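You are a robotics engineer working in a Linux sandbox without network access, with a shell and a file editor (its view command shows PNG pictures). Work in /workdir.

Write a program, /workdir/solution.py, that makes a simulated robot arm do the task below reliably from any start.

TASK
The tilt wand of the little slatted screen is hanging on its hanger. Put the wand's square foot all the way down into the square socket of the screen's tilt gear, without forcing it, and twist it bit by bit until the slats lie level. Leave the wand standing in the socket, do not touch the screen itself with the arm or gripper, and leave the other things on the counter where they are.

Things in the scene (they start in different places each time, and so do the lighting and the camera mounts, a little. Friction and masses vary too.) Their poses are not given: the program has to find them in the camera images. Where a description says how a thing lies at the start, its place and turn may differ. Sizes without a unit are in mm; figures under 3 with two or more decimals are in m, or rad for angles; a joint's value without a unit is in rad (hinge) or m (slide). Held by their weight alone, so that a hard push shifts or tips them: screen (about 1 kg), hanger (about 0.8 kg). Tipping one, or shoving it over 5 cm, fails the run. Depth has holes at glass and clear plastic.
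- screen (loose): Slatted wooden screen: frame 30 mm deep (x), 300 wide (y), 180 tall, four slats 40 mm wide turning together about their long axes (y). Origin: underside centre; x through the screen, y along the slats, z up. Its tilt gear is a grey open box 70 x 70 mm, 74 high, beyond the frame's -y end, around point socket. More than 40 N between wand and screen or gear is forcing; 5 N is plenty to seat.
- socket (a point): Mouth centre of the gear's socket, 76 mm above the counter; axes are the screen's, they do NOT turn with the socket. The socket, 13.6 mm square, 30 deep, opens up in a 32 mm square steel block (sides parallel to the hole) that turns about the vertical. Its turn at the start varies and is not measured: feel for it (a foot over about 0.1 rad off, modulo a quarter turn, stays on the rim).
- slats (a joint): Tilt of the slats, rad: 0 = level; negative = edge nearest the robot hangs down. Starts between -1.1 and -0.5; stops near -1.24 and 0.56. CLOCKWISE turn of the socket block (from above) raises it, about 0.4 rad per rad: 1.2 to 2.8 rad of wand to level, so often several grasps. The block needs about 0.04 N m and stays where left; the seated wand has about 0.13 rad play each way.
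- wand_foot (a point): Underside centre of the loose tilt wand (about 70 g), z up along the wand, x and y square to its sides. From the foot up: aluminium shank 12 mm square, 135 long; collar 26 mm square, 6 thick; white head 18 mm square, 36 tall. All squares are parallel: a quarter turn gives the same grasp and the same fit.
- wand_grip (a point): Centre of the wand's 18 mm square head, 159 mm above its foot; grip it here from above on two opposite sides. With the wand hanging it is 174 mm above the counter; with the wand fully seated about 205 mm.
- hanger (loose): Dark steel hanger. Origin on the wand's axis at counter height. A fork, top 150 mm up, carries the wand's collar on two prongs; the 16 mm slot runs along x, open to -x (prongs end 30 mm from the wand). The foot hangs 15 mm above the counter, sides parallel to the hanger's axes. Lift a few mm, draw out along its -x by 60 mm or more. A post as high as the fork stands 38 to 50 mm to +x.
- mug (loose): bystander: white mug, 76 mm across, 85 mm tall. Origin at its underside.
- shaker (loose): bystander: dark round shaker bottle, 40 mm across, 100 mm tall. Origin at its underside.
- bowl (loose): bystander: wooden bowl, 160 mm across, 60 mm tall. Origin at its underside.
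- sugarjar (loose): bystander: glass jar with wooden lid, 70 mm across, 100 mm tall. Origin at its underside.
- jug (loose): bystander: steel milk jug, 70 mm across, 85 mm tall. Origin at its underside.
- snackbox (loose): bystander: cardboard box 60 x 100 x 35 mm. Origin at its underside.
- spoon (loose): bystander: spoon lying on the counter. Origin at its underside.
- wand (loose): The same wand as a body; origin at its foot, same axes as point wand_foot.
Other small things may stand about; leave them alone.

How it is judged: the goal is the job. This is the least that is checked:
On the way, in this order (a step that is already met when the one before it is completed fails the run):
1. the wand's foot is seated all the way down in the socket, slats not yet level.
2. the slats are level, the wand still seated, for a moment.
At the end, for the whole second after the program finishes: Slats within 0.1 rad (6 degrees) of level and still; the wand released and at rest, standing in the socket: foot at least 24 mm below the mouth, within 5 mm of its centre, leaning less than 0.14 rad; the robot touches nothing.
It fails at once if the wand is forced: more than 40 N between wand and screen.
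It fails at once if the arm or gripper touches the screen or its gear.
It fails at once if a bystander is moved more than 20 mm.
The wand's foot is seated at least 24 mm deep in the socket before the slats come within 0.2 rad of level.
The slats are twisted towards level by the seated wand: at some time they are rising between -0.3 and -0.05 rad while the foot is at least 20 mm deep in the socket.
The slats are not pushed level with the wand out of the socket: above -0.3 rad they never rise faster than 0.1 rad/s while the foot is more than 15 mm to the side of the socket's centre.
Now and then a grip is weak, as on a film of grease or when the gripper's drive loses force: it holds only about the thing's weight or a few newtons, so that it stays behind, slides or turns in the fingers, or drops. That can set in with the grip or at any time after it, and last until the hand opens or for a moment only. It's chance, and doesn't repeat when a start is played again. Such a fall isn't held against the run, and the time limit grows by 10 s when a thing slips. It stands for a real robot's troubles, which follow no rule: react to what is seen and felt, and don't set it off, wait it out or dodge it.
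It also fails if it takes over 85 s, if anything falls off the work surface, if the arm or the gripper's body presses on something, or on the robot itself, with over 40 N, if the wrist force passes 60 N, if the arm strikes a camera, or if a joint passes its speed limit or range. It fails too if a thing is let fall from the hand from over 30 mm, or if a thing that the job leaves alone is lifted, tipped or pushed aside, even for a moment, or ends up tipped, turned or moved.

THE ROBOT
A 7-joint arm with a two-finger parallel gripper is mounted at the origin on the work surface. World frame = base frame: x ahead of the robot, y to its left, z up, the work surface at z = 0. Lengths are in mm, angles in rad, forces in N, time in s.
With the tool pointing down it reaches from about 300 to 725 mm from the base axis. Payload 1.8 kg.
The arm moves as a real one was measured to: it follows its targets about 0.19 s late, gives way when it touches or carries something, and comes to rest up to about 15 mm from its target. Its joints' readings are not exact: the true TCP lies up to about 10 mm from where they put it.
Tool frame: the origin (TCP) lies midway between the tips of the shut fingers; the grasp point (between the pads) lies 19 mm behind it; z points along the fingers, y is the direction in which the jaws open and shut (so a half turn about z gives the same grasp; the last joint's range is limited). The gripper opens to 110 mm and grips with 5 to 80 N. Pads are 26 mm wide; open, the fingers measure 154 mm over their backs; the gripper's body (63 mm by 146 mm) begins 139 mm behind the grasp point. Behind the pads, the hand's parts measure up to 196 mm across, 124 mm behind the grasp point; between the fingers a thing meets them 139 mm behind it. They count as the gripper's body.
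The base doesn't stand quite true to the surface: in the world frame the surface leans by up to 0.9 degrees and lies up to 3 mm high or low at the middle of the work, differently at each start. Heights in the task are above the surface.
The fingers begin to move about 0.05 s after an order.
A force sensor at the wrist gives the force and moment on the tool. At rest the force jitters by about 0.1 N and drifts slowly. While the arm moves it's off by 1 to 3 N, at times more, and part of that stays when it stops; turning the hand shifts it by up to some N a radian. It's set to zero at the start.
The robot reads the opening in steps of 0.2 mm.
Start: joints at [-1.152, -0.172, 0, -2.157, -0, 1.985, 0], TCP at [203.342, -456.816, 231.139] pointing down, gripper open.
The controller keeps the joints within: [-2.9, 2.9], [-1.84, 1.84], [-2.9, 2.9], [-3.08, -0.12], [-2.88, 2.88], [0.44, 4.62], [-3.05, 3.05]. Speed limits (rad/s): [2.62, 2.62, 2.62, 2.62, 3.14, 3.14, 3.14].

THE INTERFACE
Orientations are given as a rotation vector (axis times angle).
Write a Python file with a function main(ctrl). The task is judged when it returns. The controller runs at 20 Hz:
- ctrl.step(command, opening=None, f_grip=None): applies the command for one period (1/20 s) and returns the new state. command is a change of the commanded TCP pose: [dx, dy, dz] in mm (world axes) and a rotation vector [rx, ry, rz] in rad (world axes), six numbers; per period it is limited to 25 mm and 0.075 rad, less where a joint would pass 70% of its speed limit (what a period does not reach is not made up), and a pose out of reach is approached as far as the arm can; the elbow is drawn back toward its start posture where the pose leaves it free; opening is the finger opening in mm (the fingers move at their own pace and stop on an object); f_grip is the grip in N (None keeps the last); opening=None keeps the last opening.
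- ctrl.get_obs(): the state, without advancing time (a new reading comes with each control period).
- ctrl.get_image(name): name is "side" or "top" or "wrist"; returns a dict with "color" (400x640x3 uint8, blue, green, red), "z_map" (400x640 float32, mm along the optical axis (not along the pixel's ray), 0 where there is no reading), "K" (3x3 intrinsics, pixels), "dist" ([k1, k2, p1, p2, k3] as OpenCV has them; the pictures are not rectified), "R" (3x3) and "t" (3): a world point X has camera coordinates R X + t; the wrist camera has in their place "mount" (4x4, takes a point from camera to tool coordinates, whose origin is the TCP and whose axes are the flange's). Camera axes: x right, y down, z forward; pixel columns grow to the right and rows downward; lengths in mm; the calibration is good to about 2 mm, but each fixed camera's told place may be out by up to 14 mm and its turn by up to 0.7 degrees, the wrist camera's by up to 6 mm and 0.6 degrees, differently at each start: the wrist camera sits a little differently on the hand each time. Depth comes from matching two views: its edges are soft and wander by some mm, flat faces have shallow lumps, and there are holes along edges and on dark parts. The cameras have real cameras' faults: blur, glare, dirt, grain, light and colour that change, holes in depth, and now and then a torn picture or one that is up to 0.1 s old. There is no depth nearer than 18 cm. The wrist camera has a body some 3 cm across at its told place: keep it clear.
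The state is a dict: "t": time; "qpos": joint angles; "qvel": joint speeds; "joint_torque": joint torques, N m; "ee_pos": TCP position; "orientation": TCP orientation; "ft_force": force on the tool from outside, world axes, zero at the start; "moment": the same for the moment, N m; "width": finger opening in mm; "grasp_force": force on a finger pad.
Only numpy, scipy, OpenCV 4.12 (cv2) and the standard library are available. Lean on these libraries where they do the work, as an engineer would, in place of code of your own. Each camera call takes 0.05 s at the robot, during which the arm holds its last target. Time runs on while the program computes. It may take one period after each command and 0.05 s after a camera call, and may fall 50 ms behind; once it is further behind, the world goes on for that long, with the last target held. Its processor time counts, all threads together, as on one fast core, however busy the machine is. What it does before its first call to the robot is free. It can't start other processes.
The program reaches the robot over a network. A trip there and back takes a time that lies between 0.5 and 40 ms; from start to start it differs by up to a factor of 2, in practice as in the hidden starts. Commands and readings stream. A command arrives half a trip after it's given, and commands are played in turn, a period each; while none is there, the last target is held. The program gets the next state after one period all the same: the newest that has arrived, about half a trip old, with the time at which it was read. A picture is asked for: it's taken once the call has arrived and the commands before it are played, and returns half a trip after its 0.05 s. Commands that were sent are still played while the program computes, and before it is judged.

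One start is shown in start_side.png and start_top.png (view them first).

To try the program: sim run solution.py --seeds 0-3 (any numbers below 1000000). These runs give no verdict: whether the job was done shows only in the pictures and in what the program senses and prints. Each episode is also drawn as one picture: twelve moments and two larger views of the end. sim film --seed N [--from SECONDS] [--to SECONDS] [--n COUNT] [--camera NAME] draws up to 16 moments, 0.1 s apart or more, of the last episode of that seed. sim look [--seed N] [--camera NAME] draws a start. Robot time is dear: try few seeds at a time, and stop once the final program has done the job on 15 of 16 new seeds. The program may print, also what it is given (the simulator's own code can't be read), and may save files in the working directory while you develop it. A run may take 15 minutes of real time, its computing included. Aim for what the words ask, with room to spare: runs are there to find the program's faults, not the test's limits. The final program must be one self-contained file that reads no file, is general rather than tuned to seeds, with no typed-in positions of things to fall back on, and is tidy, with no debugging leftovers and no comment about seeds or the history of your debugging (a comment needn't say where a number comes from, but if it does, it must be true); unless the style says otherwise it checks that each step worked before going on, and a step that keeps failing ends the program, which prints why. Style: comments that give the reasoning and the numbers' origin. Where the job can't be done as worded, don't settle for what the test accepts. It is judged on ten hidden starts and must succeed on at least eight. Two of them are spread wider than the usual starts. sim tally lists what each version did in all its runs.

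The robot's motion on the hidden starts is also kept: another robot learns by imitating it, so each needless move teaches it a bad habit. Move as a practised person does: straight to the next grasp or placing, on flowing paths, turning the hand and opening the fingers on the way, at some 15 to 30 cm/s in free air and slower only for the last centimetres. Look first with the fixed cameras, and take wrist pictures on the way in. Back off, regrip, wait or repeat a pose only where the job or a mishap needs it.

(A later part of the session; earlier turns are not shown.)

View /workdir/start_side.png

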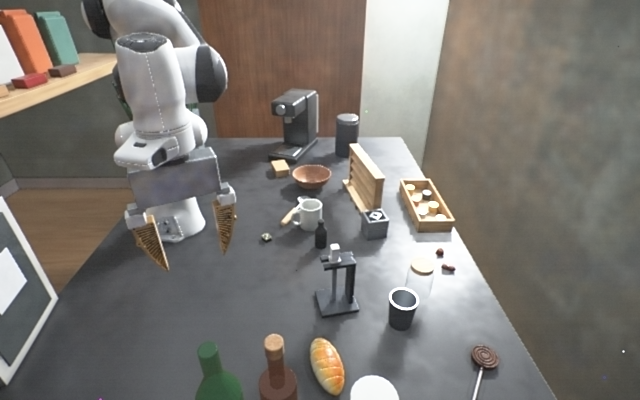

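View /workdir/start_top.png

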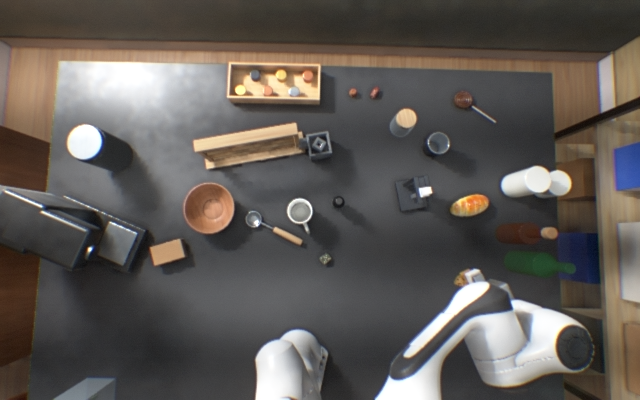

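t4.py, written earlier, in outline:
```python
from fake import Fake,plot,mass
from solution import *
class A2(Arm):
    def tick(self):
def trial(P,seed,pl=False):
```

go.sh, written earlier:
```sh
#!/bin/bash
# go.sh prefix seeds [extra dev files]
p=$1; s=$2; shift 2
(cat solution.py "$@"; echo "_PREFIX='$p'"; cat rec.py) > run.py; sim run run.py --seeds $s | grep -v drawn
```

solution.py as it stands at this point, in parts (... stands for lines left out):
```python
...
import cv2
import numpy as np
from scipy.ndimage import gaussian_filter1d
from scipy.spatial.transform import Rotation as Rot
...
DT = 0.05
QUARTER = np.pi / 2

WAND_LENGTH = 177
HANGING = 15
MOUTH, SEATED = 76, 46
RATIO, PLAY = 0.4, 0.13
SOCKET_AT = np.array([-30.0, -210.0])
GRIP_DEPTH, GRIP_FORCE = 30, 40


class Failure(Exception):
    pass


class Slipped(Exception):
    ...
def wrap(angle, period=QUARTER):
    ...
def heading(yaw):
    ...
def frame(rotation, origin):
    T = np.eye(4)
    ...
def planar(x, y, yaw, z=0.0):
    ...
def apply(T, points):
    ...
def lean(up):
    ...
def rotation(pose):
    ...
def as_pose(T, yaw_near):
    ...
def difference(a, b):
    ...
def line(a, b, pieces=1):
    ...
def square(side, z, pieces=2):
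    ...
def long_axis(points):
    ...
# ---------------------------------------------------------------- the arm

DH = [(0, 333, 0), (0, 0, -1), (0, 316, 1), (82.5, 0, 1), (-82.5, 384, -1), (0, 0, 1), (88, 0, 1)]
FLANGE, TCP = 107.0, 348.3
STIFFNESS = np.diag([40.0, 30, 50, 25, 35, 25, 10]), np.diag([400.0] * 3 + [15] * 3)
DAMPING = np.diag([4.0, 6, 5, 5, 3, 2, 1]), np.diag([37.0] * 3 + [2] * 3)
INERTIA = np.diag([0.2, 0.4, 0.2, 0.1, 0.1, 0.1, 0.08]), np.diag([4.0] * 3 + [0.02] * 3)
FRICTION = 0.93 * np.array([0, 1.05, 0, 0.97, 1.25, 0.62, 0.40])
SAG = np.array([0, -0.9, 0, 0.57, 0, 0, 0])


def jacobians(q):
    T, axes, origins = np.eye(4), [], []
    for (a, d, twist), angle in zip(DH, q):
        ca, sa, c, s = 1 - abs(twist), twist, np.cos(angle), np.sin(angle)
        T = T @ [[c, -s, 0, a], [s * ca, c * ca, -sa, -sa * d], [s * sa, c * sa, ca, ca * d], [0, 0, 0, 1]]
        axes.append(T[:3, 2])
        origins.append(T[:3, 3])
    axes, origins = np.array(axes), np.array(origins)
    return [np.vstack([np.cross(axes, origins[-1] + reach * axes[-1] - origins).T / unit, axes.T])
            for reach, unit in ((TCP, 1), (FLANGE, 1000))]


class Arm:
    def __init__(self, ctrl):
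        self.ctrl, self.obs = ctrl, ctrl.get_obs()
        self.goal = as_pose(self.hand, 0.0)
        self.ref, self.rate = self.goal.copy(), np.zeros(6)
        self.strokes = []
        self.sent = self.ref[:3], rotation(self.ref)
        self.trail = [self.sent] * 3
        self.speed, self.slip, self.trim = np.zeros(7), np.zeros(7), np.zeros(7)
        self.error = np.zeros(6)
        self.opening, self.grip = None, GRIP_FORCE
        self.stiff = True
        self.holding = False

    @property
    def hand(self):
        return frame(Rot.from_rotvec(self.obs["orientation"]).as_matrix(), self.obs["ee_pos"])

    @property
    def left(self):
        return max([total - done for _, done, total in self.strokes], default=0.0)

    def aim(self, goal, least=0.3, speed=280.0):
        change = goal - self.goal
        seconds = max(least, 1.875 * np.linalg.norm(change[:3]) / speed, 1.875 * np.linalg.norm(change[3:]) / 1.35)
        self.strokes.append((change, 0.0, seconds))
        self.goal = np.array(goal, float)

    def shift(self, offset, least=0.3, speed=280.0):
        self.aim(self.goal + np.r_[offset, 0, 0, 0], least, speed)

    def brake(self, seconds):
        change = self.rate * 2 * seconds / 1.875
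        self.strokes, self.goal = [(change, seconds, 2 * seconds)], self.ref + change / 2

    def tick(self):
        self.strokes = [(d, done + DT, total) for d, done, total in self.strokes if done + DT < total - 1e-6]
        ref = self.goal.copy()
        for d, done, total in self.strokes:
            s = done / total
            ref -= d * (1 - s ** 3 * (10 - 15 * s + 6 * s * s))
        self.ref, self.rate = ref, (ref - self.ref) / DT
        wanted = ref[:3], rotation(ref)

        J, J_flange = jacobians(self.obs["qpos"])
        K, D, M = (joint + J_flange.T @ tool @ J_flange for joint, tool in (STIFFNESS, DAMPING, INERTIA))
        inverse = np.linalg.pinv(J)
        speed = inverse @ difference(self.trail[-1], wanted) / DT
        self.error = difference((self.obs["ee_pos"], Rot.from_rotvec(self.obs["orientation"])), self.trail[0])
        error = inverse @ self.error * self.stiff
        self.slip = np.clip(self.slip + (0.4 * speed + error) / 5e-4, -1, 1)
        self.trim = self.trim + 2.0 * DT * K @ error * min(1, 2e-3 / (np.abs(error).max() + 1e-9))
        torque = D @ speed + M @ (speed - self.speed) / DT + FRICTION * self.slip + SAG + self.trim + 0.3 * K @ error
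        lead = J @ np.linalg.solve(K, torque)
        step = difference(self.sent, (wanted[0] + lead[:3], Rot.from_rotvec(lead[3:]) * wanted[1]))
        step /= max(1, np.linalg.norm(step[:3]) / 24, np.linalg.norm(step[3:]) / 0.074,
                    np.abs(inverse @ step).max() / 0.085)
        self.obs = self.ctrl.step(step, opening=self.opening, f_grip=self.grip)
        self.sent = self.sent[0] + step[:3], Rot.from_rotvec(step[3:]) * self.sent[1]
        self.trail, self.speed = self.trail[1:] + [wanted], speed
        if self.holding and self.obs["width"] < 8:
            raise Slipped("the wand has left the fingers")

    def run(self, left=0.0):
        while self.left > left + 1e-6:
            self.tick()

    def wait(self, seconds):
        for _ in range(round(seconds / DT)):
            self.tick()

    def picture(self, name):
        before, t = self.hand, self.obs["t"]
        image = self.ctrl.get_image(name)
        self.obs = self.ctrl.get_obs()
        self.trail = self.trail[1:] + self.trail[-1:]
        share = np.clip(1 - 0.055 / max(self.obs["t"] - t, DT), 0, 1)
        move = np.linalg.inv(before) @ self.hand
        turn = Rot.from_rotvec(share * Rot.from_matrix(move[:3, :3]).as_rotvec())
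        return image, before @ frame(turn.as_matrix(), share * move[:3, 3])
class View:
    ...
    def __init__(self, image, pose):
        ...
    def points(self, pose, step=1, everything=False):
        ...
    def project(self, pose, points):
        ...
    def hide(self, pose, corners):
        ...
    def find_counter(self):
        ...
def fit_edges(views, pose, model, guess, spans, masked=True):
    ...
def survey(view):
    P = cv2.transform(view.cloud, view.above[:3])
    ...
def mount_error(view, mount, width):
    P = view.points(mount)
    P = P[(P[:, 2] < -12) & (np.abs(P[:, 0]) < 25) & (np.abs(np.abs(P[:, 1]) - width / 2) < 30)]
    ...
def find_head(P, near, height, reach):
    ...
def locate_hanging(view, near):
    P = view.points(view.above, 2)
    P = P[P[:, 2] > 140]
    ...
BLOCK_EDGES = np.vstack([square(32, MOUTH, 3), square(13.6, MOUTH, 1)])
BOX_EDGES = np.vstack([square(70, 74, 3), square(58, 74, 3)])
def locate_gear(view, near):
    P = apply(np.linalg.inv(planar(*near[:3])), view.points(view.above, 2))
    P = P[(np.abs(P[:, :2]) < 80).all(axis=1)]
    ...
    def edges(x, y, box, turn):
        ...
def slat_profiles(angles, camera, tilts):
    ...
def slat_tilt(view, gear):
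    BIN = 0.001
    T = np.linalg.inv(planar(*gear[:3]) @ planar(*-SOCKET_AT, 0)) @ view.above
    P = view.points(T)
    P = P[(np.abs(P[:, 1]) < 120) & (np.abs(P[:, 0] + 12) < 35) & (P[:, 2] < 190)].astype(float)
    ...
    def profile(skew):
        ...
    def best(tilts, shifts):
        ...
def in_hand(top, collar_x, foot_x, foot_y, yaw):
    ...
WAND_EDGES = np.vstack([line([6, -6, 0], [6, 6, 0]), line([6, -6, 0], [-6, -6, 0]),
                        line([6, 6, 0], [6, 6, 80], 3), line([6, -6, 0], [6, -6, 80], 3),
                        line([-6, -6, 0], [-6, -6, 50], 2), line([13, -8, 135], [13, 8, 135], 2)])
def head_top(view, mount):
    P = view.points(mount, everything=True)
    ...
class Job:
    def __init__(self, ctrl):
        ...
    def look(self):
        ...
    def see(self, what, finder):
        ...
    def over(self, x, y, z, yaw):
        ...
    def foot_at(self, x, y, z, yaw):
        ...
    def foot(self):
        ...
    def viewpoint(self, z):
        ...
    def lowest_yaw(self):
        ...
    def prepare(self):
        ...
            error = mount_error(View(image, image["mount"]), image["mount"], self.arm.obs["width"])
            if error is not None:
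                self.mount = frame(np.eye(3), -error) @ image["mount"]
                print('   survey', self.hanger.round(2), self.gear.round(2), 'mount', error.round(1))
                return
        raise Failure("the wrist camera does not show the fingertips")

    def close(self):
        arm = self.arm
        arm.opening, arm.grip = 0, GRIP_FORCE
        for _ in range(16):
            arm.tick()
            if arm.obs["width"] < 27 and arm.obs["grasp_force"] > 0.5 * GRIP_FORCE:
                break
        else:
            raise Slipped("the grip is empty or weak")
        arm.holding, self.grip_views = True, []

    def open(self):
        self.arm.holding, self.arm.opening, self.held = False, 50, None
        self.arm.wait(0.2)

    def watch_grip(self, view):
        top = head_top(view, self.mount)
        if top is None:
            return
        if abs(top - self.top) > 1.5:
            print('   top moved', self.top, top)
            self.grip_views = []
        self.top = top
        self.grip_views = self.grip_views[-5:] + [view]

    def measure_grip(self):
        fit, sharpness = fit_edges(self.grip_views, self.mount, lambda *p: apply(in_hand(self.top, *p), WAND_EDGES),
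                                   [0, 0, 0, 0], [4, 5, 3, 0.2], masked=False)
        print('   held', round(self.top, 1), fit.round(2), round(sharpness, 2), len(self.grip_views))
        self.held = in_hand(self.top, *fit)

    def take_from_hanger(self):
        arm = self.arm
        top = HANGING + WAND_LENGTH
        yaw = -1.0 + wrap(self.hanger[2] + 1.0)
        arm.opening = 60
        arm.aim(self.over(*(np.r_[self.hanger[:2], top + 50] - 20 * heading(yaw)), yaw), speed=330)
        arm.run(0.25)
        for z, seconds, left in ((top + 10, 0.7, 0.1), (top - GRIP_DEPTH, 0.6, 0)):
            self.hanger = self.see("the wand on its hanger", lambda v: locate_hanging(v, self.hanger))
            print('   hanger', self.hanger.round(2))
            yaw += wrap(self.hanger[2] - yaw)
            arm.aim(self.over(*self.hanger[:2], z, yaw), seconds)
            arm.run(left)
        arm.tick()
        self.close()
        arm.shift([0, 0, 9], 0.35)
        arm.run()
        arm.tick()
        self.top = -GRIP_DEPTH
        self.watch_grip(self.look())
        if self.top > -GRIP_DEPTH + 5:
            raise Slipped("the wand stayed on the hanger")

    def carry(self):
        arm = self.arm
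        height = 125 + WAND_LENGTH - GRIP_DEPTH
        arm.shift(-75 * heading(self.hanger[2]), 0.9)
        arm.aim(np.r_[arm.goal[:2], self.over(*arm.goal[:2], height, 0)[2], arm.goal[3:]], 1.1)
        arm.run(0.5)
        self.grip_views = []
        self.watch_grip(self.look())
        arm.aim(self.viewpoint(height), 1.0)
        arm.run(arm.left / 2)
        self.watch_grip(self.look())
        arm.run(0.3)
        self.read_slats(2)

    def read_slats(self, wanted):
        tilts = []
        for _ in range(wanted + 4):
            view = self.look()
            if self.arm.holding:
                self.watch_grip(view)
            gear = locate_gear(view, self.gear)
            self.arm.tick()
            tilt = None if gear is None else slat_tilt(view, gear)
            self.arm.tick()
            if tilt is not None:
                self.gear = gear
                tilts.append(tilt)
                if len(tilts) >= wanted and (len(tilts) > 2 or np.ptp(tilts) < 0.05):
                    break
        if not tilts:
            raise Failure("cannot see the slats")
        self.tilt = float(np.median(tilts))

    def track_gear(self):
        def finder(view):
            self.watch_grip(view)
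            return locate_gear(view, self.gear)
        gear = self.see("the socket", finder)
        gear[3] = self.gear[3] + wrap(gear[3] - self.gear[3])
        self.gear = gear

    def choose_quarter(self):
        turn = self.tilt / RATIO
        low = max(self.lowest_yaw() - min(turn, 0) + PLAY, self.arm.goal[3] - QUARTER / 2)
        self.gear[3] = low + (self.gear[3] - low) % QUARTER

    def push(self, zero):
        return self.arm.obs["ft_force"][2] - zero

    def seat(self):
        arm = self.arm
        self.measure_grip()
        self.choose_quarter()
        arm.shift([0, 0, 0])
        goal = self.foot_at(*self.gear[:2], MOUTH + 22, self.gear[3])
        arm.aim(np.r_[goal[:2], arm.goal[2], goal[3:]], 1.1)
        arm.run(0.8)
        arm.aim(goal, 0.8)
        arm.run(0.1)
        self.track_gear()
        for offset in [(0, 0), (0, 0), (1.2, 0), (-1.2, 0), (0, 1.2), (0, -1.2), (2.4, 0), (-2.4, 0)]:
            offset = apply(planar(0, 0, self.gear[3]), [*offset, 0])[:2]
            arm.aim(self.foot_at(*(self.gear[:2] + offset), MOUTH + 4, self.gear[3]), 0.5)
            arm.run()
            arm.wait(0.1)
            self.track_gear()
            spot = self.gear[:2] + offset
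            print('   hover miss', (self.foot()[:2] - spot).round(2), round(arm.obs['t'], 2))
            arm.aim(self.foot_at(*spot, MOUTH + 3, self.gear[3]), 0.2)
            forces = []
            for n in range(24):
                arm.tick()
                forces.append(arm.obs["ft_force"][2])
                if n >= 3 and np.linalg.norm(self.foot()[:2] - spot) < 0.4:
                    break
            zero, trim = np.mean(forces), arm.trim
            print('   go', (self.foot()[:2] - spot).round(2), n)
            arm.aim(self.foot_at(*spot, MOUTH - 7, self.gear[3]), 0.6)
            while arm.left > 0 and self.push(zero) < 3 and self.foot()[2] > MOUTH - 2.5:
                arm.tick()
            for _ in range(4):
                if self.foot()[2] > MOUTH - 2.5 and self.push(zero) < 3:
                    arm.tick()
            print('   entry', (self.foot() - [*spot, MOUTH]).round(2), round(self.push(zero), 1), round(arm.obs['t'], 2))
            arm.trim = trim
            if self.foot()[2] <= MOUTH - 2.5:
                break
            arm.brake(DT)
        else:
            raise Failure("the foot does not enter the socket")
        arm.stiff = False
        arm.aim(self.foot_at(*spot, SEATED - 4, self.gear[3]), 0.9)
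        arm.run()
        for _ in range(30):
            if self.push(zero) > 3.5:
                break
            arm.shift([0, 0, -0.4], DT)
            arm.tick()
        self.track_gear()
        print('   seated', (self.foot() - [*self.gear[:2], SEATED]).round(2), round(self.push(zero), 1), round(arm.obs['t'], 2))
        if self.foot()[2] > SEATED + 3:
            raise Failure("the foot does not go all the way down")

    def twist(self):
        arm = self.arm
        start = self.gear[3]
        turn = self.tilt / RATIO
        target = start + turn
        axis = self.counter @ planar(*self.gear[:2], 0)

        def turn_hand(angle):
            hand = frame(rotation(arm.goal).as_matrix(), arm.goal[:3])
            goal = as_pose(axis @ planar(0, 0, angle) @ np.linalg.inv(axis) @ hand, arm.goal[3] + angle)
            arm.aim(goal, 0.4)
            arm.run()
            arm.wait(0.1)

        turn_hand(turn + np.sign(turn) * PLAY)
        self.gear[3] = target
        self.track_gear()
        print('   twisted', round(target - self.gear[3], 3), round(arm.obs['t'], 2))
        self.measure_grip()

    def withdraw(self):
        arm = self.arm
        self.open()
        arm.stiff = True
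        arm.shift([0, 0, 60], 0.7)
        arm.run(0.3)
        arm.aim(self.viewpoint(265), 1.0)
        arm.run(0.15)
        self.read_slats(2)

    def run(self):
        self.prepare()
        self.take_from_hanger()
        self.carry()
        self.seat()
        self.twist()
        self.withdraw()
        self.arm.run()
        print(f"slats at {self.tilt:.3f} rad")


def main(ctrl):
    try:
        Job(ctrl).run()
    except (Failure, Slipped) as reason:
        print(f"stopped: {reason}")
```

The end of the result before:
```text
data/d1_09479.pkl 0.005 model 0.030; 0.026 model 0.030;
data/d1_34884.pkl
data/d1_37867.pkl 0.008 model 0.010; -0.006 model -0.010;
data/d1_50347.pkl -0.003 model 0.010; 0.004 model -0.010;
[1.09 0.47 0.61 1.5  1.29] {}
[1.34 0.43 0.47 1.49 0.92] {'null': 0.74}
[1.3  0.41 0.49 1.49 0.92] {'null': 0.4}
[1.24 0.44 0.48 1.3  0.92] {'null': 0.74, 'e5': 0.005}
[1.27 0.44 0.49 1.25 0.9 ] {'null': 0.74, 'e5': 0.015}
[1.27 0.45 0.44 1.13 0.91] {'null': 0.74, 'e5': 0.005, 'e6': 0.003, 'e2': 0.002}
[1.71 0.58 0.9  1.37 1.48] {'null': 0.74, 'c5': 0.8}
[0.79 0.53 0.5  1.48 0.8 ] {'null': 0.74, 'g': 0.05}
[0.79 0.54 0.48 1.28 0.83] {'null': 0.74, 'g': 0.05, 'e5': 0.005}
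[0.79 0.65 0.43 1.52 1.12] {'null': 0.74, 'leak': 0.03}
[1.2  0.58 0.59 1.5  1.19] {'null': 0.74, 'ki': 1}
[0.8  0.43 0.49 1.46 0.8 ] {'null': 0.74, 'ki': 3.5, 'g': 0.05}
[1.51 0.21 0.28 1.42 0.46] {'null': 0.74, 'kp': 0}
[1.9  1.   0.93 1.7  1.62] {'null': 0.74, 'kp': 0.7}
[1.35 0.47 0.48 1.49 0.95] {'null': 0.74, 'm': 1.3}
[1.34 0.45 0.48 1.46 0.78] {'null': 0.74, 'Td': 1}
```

```bash
cd /workdir; cat > t5.py <<'E'
from t4 import *
from multiprocessing import Pool
B.update(null=.74,kp=0,e5=.005,e6=.002,e2=.002,g=.08,ki=2.5)
Vs=[{},dict(g=.03),dict(g=.3),dict(ki=1.5),dict(ki=4),dict(ec=.001),dict(ec=.005),dict(c2=.97),dict(c2=.8),dict(c5=1.02),dict(c6=1),dict(c6=.8),dict(e5=.012,e6=.005,e2=.005),dict(T=.2),dict(T=.8),dict(m=1.4),dict(m=.6),dict(Td=.9),dict(kp=-.15),dict(null=1.2)]
for v,r in zip(Vs,Pool(4).map(ev,[{**B,**v} for v in Vs])):print(r,v)
trial(B,1,True)
E
OMP_NUM_THREADS=1 python3 t5.py
```

View /workdir/a.png

```text
[0.87 0.18 0.26 1.06 0.68] {}
[0.81 0.22 0.27 1.06 0.65] {'g': 0.03}
[1.12 0.2  0.22 1.08 0.52] {'g': 0.3}
[0.86 0.41 0.31 1.07 0.68] {'ki': 1.5}
[0.85 0.31 0.3  1.06 0.72] {'ki': 4}
[0.86 0.46 0.31 1.07 0.73] {'ec': 0.001}
[0.81 0.19 0.27 1.07 0.75] {'ec': 0.005}
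[0.93 0.23 0.25 1.1  0.57] {'c2': 0.97}
[0.77 0.21 0.28 1.01 0.73] {'c2': 0.8}
[0.88 0.19 0.34 1.09 0.71] {'c5': 1.02}
[0.79 0.17 0.25 1.08 0.67] {'c6': 1}
[1.3  0.31 0.28 1.02 0.71] {'c6': 0.8}
[0.89 0.24 0.3  0.92 0.62] {'e5': 0.012, 'e6': 0.005, 'e2': 0.005}
[0.67 0.22 0.3  1.03 0.6 ] {'T': 0.2}
[0.91 0.2  0.24 1.12 0.69] {'T': 0.8}
[0.82 0.25 0.29 1.06 0.68] {'m': 1.4}
[1.26 0.2  0.2  1.07 0.57] {'m': 0.6}
[0.87 0.25 0.21 1.03 0.54] {'Td': 0.9}
[0.92 0.15 0.27 1.04 0.71] {'kp': -0.15}
[0.96 0.19 0.26 1.07 0.82] {'null': 1.2}
```

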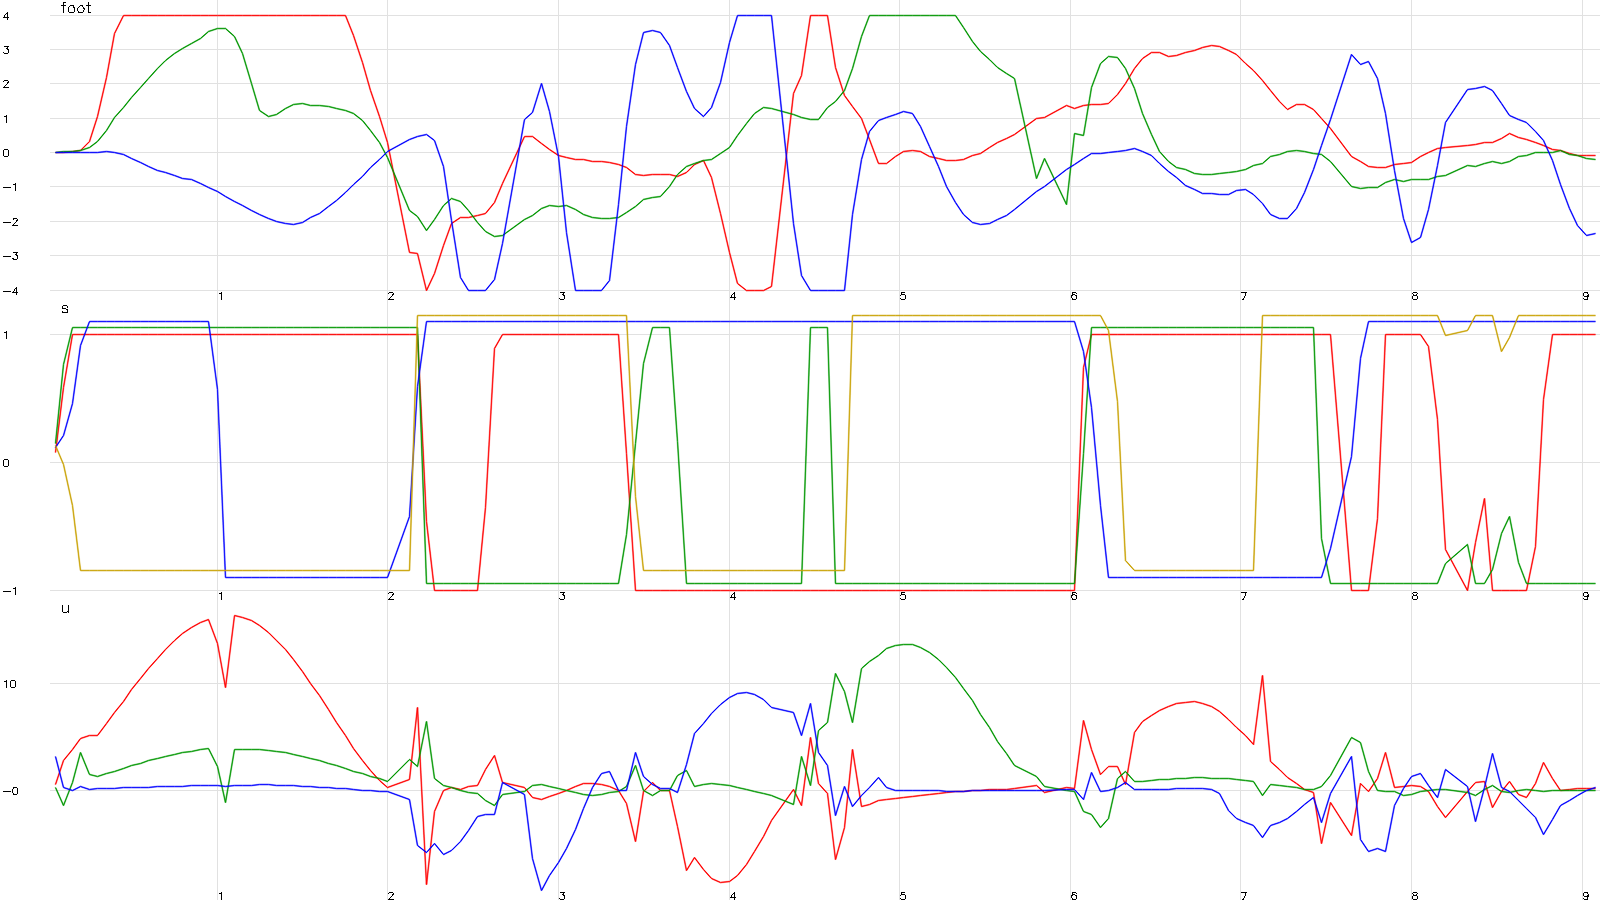

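```bash
cd /workdir; python3 - <<'E'
s=open('solution.py').read()
a=s.index("    @property\n    def left");b=s.index("    def run(self, left")
s=s[:a]+'''    @property
    def left(self):
        return max([cruise + ramp - done for _, done, cruise, ramp in self.strokes], default=0.0)

    def aim(self, goal, least=0.3, speed=270.0):
        change = goal - self.goal
        cruise = max(least / 2, least - 0.6, np.linalg.norm(change[:3]) / speed, np.linalg.norm(change[3:]) / 1.25)
        self.strokes.append((change, 0.0, cruise, min(cruise, 0.6)))
        self.goal = np.array(goal, float)

    def shift(self, offset, least=0.3):
        self.aim(self.goal + np.r_[offset, 0, 0, 0], least)

    def brake(self, seconds):
        change = self.rate * seconds
        self.strokes, self.goal = [(change, seconds, seconds, seconds)], self.ref + change / 2

    def planned(self, ahead):
        def covered(u):
            return u - 0.5 if u > 1 else max(u, 0) ** 3 * (1 - u / 2)
        pose = self.goal.copy()
        for change, done, cruise, ramp in self.strokes:
            t = done + ahead
            pose -= change * (1 - (covered(t / ramp) - covered((t - cruise) / ramp)) * ramp / cruise)
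        return pose

    def tick(self):
        self.ref, following = self.planned(DT), self.planned(2 * DT)
        self.rate = (following - self.ref) / DT
        self.strokes = [(change, done + DT, cruise, ramp) for change, done, cruise, ramp in self.strokes
                        if done + DT < cruise + ramp - 1e-6]
        wanted = self.ref[:3], rotation(self.ref)

        q = self.obs["qpos"]
        J, J_flange = jacobians(q)
        K, D, M = (joint + J_flange.T @ tool @ J_flange for joint, tool in (STIFFNESS, DAMPING, INERTIA))
        inverse = np.linalg.pinv(J)
        before = inverse @ difference(self.trail[-1], wanted) / DT
        after = inverse @ difference(wanted, (following[:3], rotation(following))) / DT
        speed = (before + after) / 2
        drift = -ELBOW_PULL * q[2] * (np.eye(7) - inverse @ J)[2]
        self.error = difference((self.obs["ee_pos"], Rot.from_rotvec(self.obs["orientation"])), self.trail[0])
        error = inverse @ self.error * self.stiff
        self.slip = np.clip(self.slip + (0.3 * (speed + drift) + error) / REVERSAL, -1, 1)
        calm = 1 / (1 + (np.abs(speed[:6]).max() / 0.1) ** 2)
        self.trim = self.trim + 2.5 * DT * calm * K @ error * min(1, 0.003 / (np.abs(error).max() + 1e-9))
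        torque = D @ speed + M @ (after - before) / DT + FRICTION * self.slip + SAG + self.trim
        lead = J @ np.linalg.solve(K, torque)
        step = difference(self.sent, (wanted[0] + lead[:3], Rot.from_rotvec(lead[3:]) * wanted[1]))
        step /= max(1, np.linalg.norm(step[:3]) / 24, np.linalg.norm(step[3:]) / 0.074,
                    np.abs(inverse @ step).max() / 0.085)
        self.obs = self.ctrl.step(step, opening=self.opening, f_grip=self.grip)
        self.sent = self.sent[0] + step[:3], Rot.from_rotvec(step[3:]) * self.sent[1]
        self.trail = self.trail[1:] + [wanted]
        if self.holding:
            if self.obs["width"] < 8:
                raise Slipped("the wand has left the fingers")
            if self.obs["grasp_force"] < 0.7 * GRIP_FORCE:
                self.grip = FULL_FORCE

'''+s[b:]
s=s.replace("self.speed, self.slip, self.trim = np.zeros(7), np.zeros(7), np.zeros(7)","self.slip, self.trim = np.zeros(7), np.zeros(7)")
s=s.replace("FRICTION = 0.93 * np.array([0, 1.05, 0, 0.97, 1.25, 0.62, 0.40])","FRICTION = np.array([0, 1.0, 0, 0.9, 1.16, 0.6, 0.38])\nREVERSAL = np.array([1, 3, 1, 3, 8, 3, 1]) / 1000\nELBOW_PULL = 0.74")
s=s.replace("GRIP_DEPTH, GRIP_FORCE = 30, 40","GRIP_DEPTH, GRIP_FORCE, FULL_FORCE = 29, 40, 80\nCARRY = 125\nLEVEL = 0.05")
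s=s.replace("def jacobians(q):","def jacobians(q):")
a=s.index("    def close(self):");b=s.index("def main(ctrl)")
s=s[:a]+'''    def close(self):
        arm = self.arm
        arm.opening, arm.grip = 0, GRIP_FORCE
        for _ in range(12):
            arm.tick()
            if 12 < arm.obs["width"] < 24 and arm.obs["grasp_force"] > 0.7 * GRIP_FORCE:
                break
        else:
            raise Slipped("the grip is empty or weak")
        arm.holding, self.grip_views, self.top = True, [], -GRIP_DEPTH

    def open(self):
        self.arm.holding, self.arm.opening, self.held = False, 50, None
        self.arm.wait(0.2)
        self.arm.stiff = True

    def watch_grip(self, view):
        top = head_top(view, self.mount)
        if top is None:
            return
        if abs(top - self.top) > 1.5 and self.grip_views:
            print('   top moved', self.top, top, self.arm.obs['t'])
            self.grip_views, self.arm.grip = [], FULL_FORCE
        self.top = top
        self.grip_views = self.grip_views[-5:] + [view]
        if self.held is not None and len(self.grip_views) == 1:
            self.measure_grip()

    def measure_grip(self):
        if not self.grip_views:
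            raise Slipped("the wand's head is not seen between the fingers")
        fit, sharpness = fit_edges(self.grip_views, self.mount, lambda *p: apply(in_hand(self.top, *p), WAND_EDGES),
                                   [0, 0, 0, 0], [4, 5, 3, 0.2], masked=False)
        print('   held', round(self.top, 1), fit.round(2), round(sharpness, 2), len(self.grip_views))
        self.held = in_hand(self.top, *fit)

    def take_from_hanger(self):
        arm = self.arm
        top = HANGING + WAND_LENGTH
        yaw = -1.0 + wrap(self.hanger[2] + 1.0)
        arm.opening = 60
        arm.aim(self.over(*(np.r_[self.hanger[:2], top + 50] - 20 * heading(yaw)), yaw))
        arm.run(0.25)
        for z, left in ((top + 10, 0.15), (top - GRIP_DEPTH, 0)):
            self.hanger = self.see("the wand on its hanger", lambda v: locate_hanging(v, self.hanger))
            print('   hanger', self.hanger.round(2))
            yaw += wrap(self.hanger[2] - yaw)
            arm.aim(self.over(*self.hanger[:2], z, yaw), 0.75)
            arm.run(left)
        arm.tick()
        self.close()
        arm.shift([0, 0, 10], 0.4)
        arm.run()
        self.watch_grip(self.look())
        if self.top > -GRIP_DEPTH + 5 or arm.grip == FULL_FORCE:
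            raise Slipped("the grip is too weak to lift the wand")

    def carry(self):
        arm = self.arm
        out = self.hanger[:2] - 75 * heading(self.hanger[2])[:2]
        route = np.vstack([np.linspace(out, self.viewpoint(0)[:2]), np.linspace(self.viewpoint(0)[:2], self.gear[:2])])
        route = apply(np.linalg.inv(planar(*self.hanger)), np.c_[route, np.zeros(len(route))])
        past_fork = (np.abs(route[:, :2] - [10, 0]) < [70, 55]).all(axis=1).any()
        height = (175 if past_fork else CARRY) + WAND_LENGTH - GRIP_DEPTH
        arm.shift(-75 * heading(self.hanger[2]), 0.9)
        arm.shift([0, 0, self.over(*out, height, 0)[2] - arm.goal[2]], 1.1)
        arm.run(0.3 if past_fork else 0.5)
        arm.aim(self.viewpoint(height), 1.0)
        self.grip_views = []
        for left in (arm.left - 0.2, arm.left / 2):
            arm.run(left)
            self.watch_grip(self.look())
        arm.run(0.3)
        self.read_slats()

    def read_slats(self):
        tilts = []
        for _ in range(8):
            view = self.look()
            if self.arm.holding:
                self.watch_grip(view)
            gear = locate_gear(view, self.gear)
            self.arm.tick()
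            tilt = None if gear is None else slat_tilt(view, gear)
            if tilt is not None:
                self.gear = gear
                tilts.append(tilt)
                if len(tilts) > 2 or len(tilts) == 2 and np.ptp(tilts) < 0.045:
                    break
            self.arm.tick()
        if not tilts:
            raise Failure("cannot see the slats")
        self.tilt = float(np.median(tilts))
        return view

    def track_gear(self):
        def finder(view):
            self.watch_grip(view)
            return locate_gear(view, self.gear)
        gear = self.see("the socket", finder)
        gear[3] = self.gear[3] + wrap(gear[3] - self.gear[3])
        self.gear = gear

    def choose_quarter(self):
        turn = self.tilt / RATIO
        low = max(self.lowest_yaw() - min(turn, 0) + PLAY, self.arm.goal[3] - QUARTER / 2)
        self.gear[3] = low + (self.gear[3] - low) % QUARTER

    def bring_over_socket(self):
        arm = self.arm
        self.measure_grip()
        self.choose_quarter()
        goal = self.foot_at(*self.gear[:2], MOUTH + 22, self.gear[3])
        arm.aim(np.r_[goal[:2], arm.goal[2], goal[3:]], 1.1)
        arm.run(0.8)
        arm.aim(goal, 0.8)
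        arm.run(0.15)
        self.track_gear()

    def feel_down(self, spot):
        arm = self.arm
        arm.aim(self.foot_at(*spot, MOUTH + 3, self.gear[3]), 0.2)
        forces = []
        for n in range(20):
            arm.tick()
            forces.append(arm.obs["ft_force"][2])
            if n >= 3 and np.linalg.norm(self.foot()[:2] - spot) < 0.45:
                break
        zero, trim = np.mean(forces), arm.trim
        print('   go', (self.foot()[:2] - spot).round(2), n, round(arm.obs['t'], 2))
        arm.aim(self.foot_at(*spot, MOUTH - 8, self.gear[3]), 0.75)
        pressed = 0
        for _ in range(80):
            arm.tick()
            push = arm.obs["ft_force"][2] - zero
            pressed = pressed + 1 if push > (3 if arm.stiff else 4) else 0
            if pressed > 1 or arm.stiff and pressed:
                break
            if arm.stiff and self.foot()[2] < MOUTH - 2:
                print('   entry', (self.foot() - [*spot, MOUTH]).round(2), round(push, 1), round(arm.obs['t'], 2))
                arm.stiff = False
                arm.aim(self.foot_at(*spot, SEATED, self.gear[3]), 0.75)
            elif arm.left < 0.15 and arm.ref[2] > arm.obs["ee_pos"][2] - 15:
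                arm.shift([0, 0, -2], 0.3)
        arm.trim = trim
        arm.brake(DT)
        print('   stop', (self.foot() - [*spot, SEATED]).round(2), round(push, 1), round(arm.obs['t'], 2))

    def seat(self):
        arm = self.arm
        for offset in [(0, 0), (0, 0), (1.2, 0), (-1.2, 0), (0, 1.2), (0, -1.2), (2.4, 0), (-2.4, 0), (3.6, 0), (-3.6, 0)]:
            offset = apply(planar(0, 0, self.gear[3]), [*offset, 0])[:2]
            arm.stiff = True
            arm.aim(self.foot_at(*(self.gear[:2] + offset), MOUTH + 4, self.gear[3]), 0.55)
            arm.run()
            arm.wait(0.1)
            self.track_gear()
            self.feel_down(self.gear[:2] + offset)
            arm.shift([0, 0, max(0, arm.obs["ee_pos"][2] - 2 - arm.goal[2])], 0.3)
            self.track_gear()
            print('   seated', (self.foot() - [*self.gear[:2], SEATED]).round(2), round(arm.obs['t'], 2))
            if self.foot()[2] < SEATED + 2.5:
                return
        raise Failure("the foot does not go down into the socket")

    def twist(self):
        arm = self.arm
        target = self.gear[3] + self.tilt / RATIO
        wand = np.linalg.inv(self.counter) @ arm.hand @ self.held
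        slack = wrap(np.arctan2(wand[1, 0], wand[0, 0]) - self.gear[3])
        turn = self.tilt / RATIO + np.sign(self.tilt) * (PLAY + 0.03) - slack
        arm.stiff = False
        for _ in range(3):
            axis = self.counter @ planar(*self.gear[:2], 0)
            hand = frame(rotation(arm.goal).as_matrix(), arm.goal[:3])
            arm.aim(as_pose(axis @ planar(0, 0, turn) @ np.linalg.inv(axis) @ hand, arm.goal[3] + turn), 0.4)
            arm.run()
            arm.tick()
            self.gear[3] = target
            self.track_gear()
            turn = target - self.gear[3]
            print('   twisted', round(turn, 3), round(arm.obs['t'], 2))
            if not 0.07 < turn * np.sign(self.tilt) < 0.5 or arm.goal[3] + turn < self.lowest_yaw() - 0.1:
                break

    def inspect(self):
        arm = self.arm
        self.open()
        arm.shift([0, 0, 60], 0.7)
        arm.run(0.3)
        arm.aim(self.viewpoint(265), 1.0)
        arm.run(0.25)
        view = self.read_slats()
        return self.standing_head(view) is not None or self.standing_head(self.look()) is not None

    def standing_head(self, view):
        return find_head(view.points(view.above), self.gear[:2], SEATED + WAND_LENGTH, 28)

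    def take_in_socket(self):
        arm = self.arm
        top = SEATED + WAND_LENGTH
        self.choose_quarter()
        arm.opening = 60
        arm.aim(self.over(*self.gear[:2], top + 15, self.gear[3]), 1.0)
        arm.run(0.1)
        head = self.see("the wand in the socket", self.standing_head)
        arm.aim(self.over(*head, top - GRIP_DEPTH, self.gear[3]), 0.8)
        arm.run()
        arm.tick()
        arm.stiff = False
        self.close()
        self.track_gear()
        self.measure_grip()

    def run(self):
        self.prepare()
        place = "hanger"
        for _ in range(7):
            try:
                if place == "socket":
                    self.take_in_socket()
                else:
                    self.take_from_hanger()
                    self.carry()
                    self.bring_over_socket()
                    self.seat()
                self.twist()
                place = "socket"
                if not self.inspect():
                    raise Failure("the wand does not stand in the socket")
                if abs(self.tilt) < LEVEL:
                    self.arm.run()
                    print(f"done: the slats lie at {self.tilt:.2f} rad and the wand stands in the socket")
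                    return
            except Slipped as mishap:
                print(mishap, self.arm.obs['t'])
                self.arm.brake(0.3)
                self.open()
                at = self.arm.obs["ee_pos"][:2]
                if np.linalg.norm(at - self.gear[:2]) < 20:
                    if not self.inspect():
                        raise Failure("dropped at socket")
                    place = "socket"
                elif np.linalg.norm(at - self.hanger[:2]) < 30:
                    self.arm.shift([0, 0, 40], 0.6)
                    self.arm.run(0.3)
                else:
                    raise Failure("dropped")
        raise Failure("too many tries")


'''+s[b:]
s=s.replace("def main(ctrl):\n","def main(ctrl):\n    np.set_printoptions(suppress=True)\n")
open('solution.py','w').write(s)
E
cat > t6.py <<'E'
import t4
from t4 import *
class A3(Arm):
    def tick(self):
        Arm.tick(self);e=self.error;self.log.append(np.r_[self.obs['t'],e[:3]+np.cross(e[3:],[0,0,-147]),self.slip[[1,3,4,5]],0,0,0])
t4.A2=A3
print(ev(dict(Td=.75)));trial(dict(Td=.75),1,True)
E
OMP_NUM_THREADS=1 python3 t6.py;  ./go.sh d2 4-11 | grep -v '  gear'
```

```text
[0.55 0.18 0.29 0.   0.8 ]
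seed 4: ran (22.58 s)
  peaks (forces smoothed over 0.04 s; joint_speed as a share of its limit): {'wrist_N': 4.92, 'joint_speed': 0.45}
  printed:
       survey [ 584.52 -256.28    2.99] [611.06 -12.51  -0.18] mount [0.4 0.1 3.4]
       hanger [ 593.4  -268.06   -0.24]
       hanger [ 594.01 -265.67   -0.28]
    the grip is too weak to lift the wand 4.4833
       hanger [ 593.52 -266.48   -0.27]
       hanger [ 593.69 -265.82   -0.27]
       slats -0.85 1.0 1.2 14492 [-144. -314.  497.]
       slats -0.83 0.0 1.25 16178 [-156. -291.  496.]
       held -29.8 [ 0.5  -0.12 -0.98 -0.01] 2.3 4
       go [0.41 0.08] 19 14.71
       entry [-0.48  0.1  -2.67] -0.2 15.21
       stop [ 1.16  0.73 -0.04] 4.5 16.56
       seated [ 1.44 -0.38  0.11] 16.63
       twisted -0.012 19.22
       slats 0.0 -0.65 1.4 7997 [-150. -295.  494.]
       slats 0.0 -0.35 1.28 9217 [-152. -295.  492.]
    done: the slats lie at 0.00 rad and the wand stands in the socket
    tag 24046
seed 5: ran (18.53 s)
  peaks (forces smoothed over 0.04 s; joint_speed as a share of its limit): {'wrist_N': 4.95, 'joint_speed': 0.4}
  printed:
       survey [ 501.6  -379.05    0.01] [588.52  44.76  -0.11] mount [4.3 1.6 1.3]
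       hanger [ 503.16 -393.77   -0.14]
       hanger [ 503.82 -391.95   -0.09]
       slats -0.87 0.7 1.41 10707 [-157. -305.  490.]
       slats -0.85 -0.65 1.25 13616 [-155. -284.  490.]
       held -29.5 [-0.7  -0.88  0.15  0.01] 2.22 4
       go [0.49 0.11] 19 10.62
       entry [-0.76  0.14 -2.04] 0.3 11.12
       stop [ 0.33  0.63 -0.64] 4.4 12.47
       seated [ 0.67 -0.54 -0.34] 12.57
       twisted 0.017 15.16
       slats 0.01 -1.35 1.52 3720 [-140. -287.  491.]
       slats 0.0 -0.35 1.42 6976 [-153. -288.  492.]
    done: the slats lie at 0.01 rad and the wand stands in the socket
    tag 32162
seed 6: ran (16.32 s, 0.05 s of it while the program computed)
  peaks (forces smoothed over 0.04 s; joint_speed as a share of its limit): {'wrist_N': 5.28, 'joint_speed': 0.42}
  printed:
       survey [ 564.65 -342.94    3.05] [ 493.89 -148.54   -0.04] mount [-1.2  1.8 -5.7]
       hanger [ 564.86 -351.61   -0.09]
       hanger [ 565.03 -348.83   -0.11]
       slats -0.56 -1.0 1.43 15538 [-150. -291.  490.]
       slats -0.6 -0.35 1.39 16677 [-154. -287.  490.]
       held -31.3 [ 0.2   0.88 -0.45  0.  ] 2.59 5
       go [0.42 0.1 ] 8 9.18
       entry [-0.13 -0.08 -2.63] 0.0 9.68
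       stop [ 1.16 -0.5   1.1 ] 4.6 10.82
       seated [ 1.18 -1.29  1.06] 10.91
       twisted -0.027 12.94
       slats -0.04 -2.35 1.66 3855 [-133. -296.  484.]
       slats -0.02 -1.35 1.44 9329 [-144. -294.  486.]
       slats -0.03 -1.0 1.36 10600 [-146. -293.  484.]
    done: the slats lie at -0.02 rad and the wand stands in the socket
    tag 57212
seed 7: ran (29.23 s, 0.13 s of it while the program computed)
  peaks (forces smoothed over 0.04 s; joint_speed as a share of its limit): {'wrist_N': 5.12, 'joint_speed': 0.39}
  printed:
       survey [ 522.48 -238.21    0.05] [585.01  55.13  -0.07] mount [-1.7 -1.3 -2. ]
       hanger [ 520.95 -249.84   -0.08]
       hanger [ 522.28 -247.01    0.  ]
       slats -0.78 0.0 1.33 11198 [-154. -318.  490.]
       slats -0.77 -0.3 1.32 15129 [-154. -295.  490.]
       held -29.1 [-0.2  -0.12 -0.45  0.04] 3.17 4
       go [ 0.57 -0.14] 19 10.33
       entry [-0.83  0.31 -2.09] 0.7 10.83
       stop [ 0.63  0.71 -1.19] 4.7 12.28
       seated [ 0.76 -0.29 -0.83] 12.38
       top moved -29.198394775390625 -31.36702537536621 14.825
       held -31.4 [ 0.   -3.5  -1.42 -0.02] 1.56 1
       twisted -0.11 14.82
       twisted -0.0 15.37
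       slats 0.08 -0.65 1.42 4705 [-137. -296.  487.]
       slats 0.06 0.35 1.38 9003 [-149. -298.  488.]
       held -28.1 [-2.    3.75 -0.68  0.23] 1.93 1
       twisted -0.206 20.79
       slats -0.12 -2.35 1.3 4437 [-117. -293.  486.]
       slats -0.1 -0.65 1.4 8878 [-143. -296.  489.]
       held -27.4 [-4.7   2.75 -0.38  0.23] 1.6 1
       twisted -0.228 25.22
       twisted -0.007 25.76
       slats 0.01 -1.0 1.7 4311 [-135. -297.  487.]
       slats -0.01 0.35 1.6 8843 [-150. -298.  487.]
       slats 0.01 0.35 1.53 9313 [-147. -299.  486.]
    done: the slats lie at 0.00 rad and the wand stands in the socket
    tag 36011
seed 8: ran (18.05 s)
  peaks (forces smoothed over 0.04 s; joint_speed as a share of its limit): {'wrist_N': 5.27, 'joint_speed': 0.41}
  printed:
       survey [ 438.63 -256.67    0.01] [ 662.36 -145.45   -0.03] mount [-2.1 -1.7 -1.7]
       hanger [ 433.5  -265.81   -0.16]
       hanger [ 435.01 -263.69   -0.05]
       slats -0.93 -1.0 1.15 12650 [-172. -314.  541.]
       slats -0.96 -0.35 1.33 13464 [-151. -302.  540.]
       held -29.3 [-0.4  -0.12  0.    0.01] 3.12 4
       go [0.55 0.44] 19 10.0
       entry [-0.3   0.08 -2.8 ] -0.3 10.5
       stop [ 0.08  0.62 -0.26] 4.4 11.85
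       seated [ 0.3  -0.29 -0.2 ] 11.93
       twisted -0.013 14.71
       slats 0.02 -0.65 1.38 4686 [-139. -297.  489.]
       slats 0.02 -0.65 1.26 9229 [-150. -296.  489.]
    done: the slats lie at 0.02 rad and the wand stands in the socket
    tag 68880
seed 9: ran (18.21 s)
  peaks (forces smoothed over 0.04 s; joint_speed as a share of its limit): {'wrist_N': 5.32, 'joint_speed': 0.41}
  printed:
       survey [ 525.62 -345.05    3.01] [612.29 -67.38   0.11] mount [-0.2  2.7 -2.4]
       hanger [ 510.55 -363.2    -0.2 ]
       hanger [ 512.23 -361.03   -0.22]
       slats -1.15 0.35 1.49 9689 [-137. -307.  489.]
       slats -1.12 0.0 1.18 14087 [-125. -283.  488.]
       held -30.6 [ 0.2   0.62  0.3  -0.02] 2.37 4
       go [0.19 0.38] 6 9.86
       entry [ 0.36  0.11 -3.33] -0.8 10.36
       stop [1.06 0.58 0.62] 4.8 11.51
       seated [ 1.27 -0.25  0.7 ] 11.59
       twisted -0.007 14.72
       slats 0.05 -1.0 1.32 9121 [-138. -290.  488.]
       slats 0.03 0.35 1.15 10227 [-143. -290.  487.]
    done: the slats lie at 0.04 rad and the wand stands in the socket
    tag 18372
seed 10: ran (17.99 s)
  peaks (forces smoothed over 0.04 s; joint_speed as a share of its limit): {'wrist_N': 4.71, 'joint_speed': 0.4}
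  printed:
       survey [ 501.53 -452.46    3.01] [556.39 -38.65  -0.17] mount [-4.  -4.1  2. ]
       hanger [ 500.5  -470.09   -0.23]
       hanger [ 501.25 -468.17   -0.22]
       slats -0.8 0.0 1.26 11695 [-156. -312.  493.]
       slats -0.76 0.0 1.25 15448 [-158. -291.  493.]
       held -29.6 [ 0.1   0.12 -0.75  0.02] 3.06 4
       go [ 0.42 -0.01] 18 10.2
       entry [-0.45  0.13 -2.4 ] 0.0 10.7
       stop [ 0.52  0.22 -0.35] 5.0 12.0
       seated [ 0.66 -0.36 -0.08] 12.08
       twisted -0.037 14.57
       slats 0.01 -1.35 1.69 3749 [-144. -298.  491.]
       slats 0.03 0.0 1.44 8702 [-152. -299.  492.]
       slats 0.01 0.35 1.25 9815 [-151. -299.  491.]
    done: the slats lie at 0.02 rad and the wand stands in the socket
    tag 56114
seed 11: ran (17.02 s)
  peaks (forces smoothed over 0.04 s; joint_speed as a share of its limit): {'wrist_N': 4.81, 'joint_speed': 0.43}
  printed:
       survey [ 613.07 -299.29    3.07] [ 558.91 -134.67    0.07] mount [-5.3  2.4  2. ]
       hanger [ 625.06 -315.48   -0.25]
       hanger [ 626.5  -311.01   -0.29]
       slats -0.56 -0.35 1.43 17489 [-149. -294.  498.]
       slats -0.6 0.35 1.31 18230 [-152. -290.  498.]
       held -29.2 [0.6  0.75 0.75 0.  ] 2.96 5
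       go [0.41 0.15] 13 9.51
       entry [-0.45  0.2  -2.45] 0.1 10.01
       stop [ 0.85  0.31 -1.3 ] 4.6 11.41
       seated [ 1.01 -0.96 -1.01] 11.49
       twisted -0.016 13.58
       slats 0.03 -0.35 1.57 5171 [-132. -296.  492.]
       slats 0.03 -0.35 1.62 9523 [-139. -295.  493.]
       slats 0.01 0.0 1.45 10782 [-140. -294.  492.]
    done: the slats lie at 0.02 rad and the wand stands in the socket
    tag 18945
8 run
```

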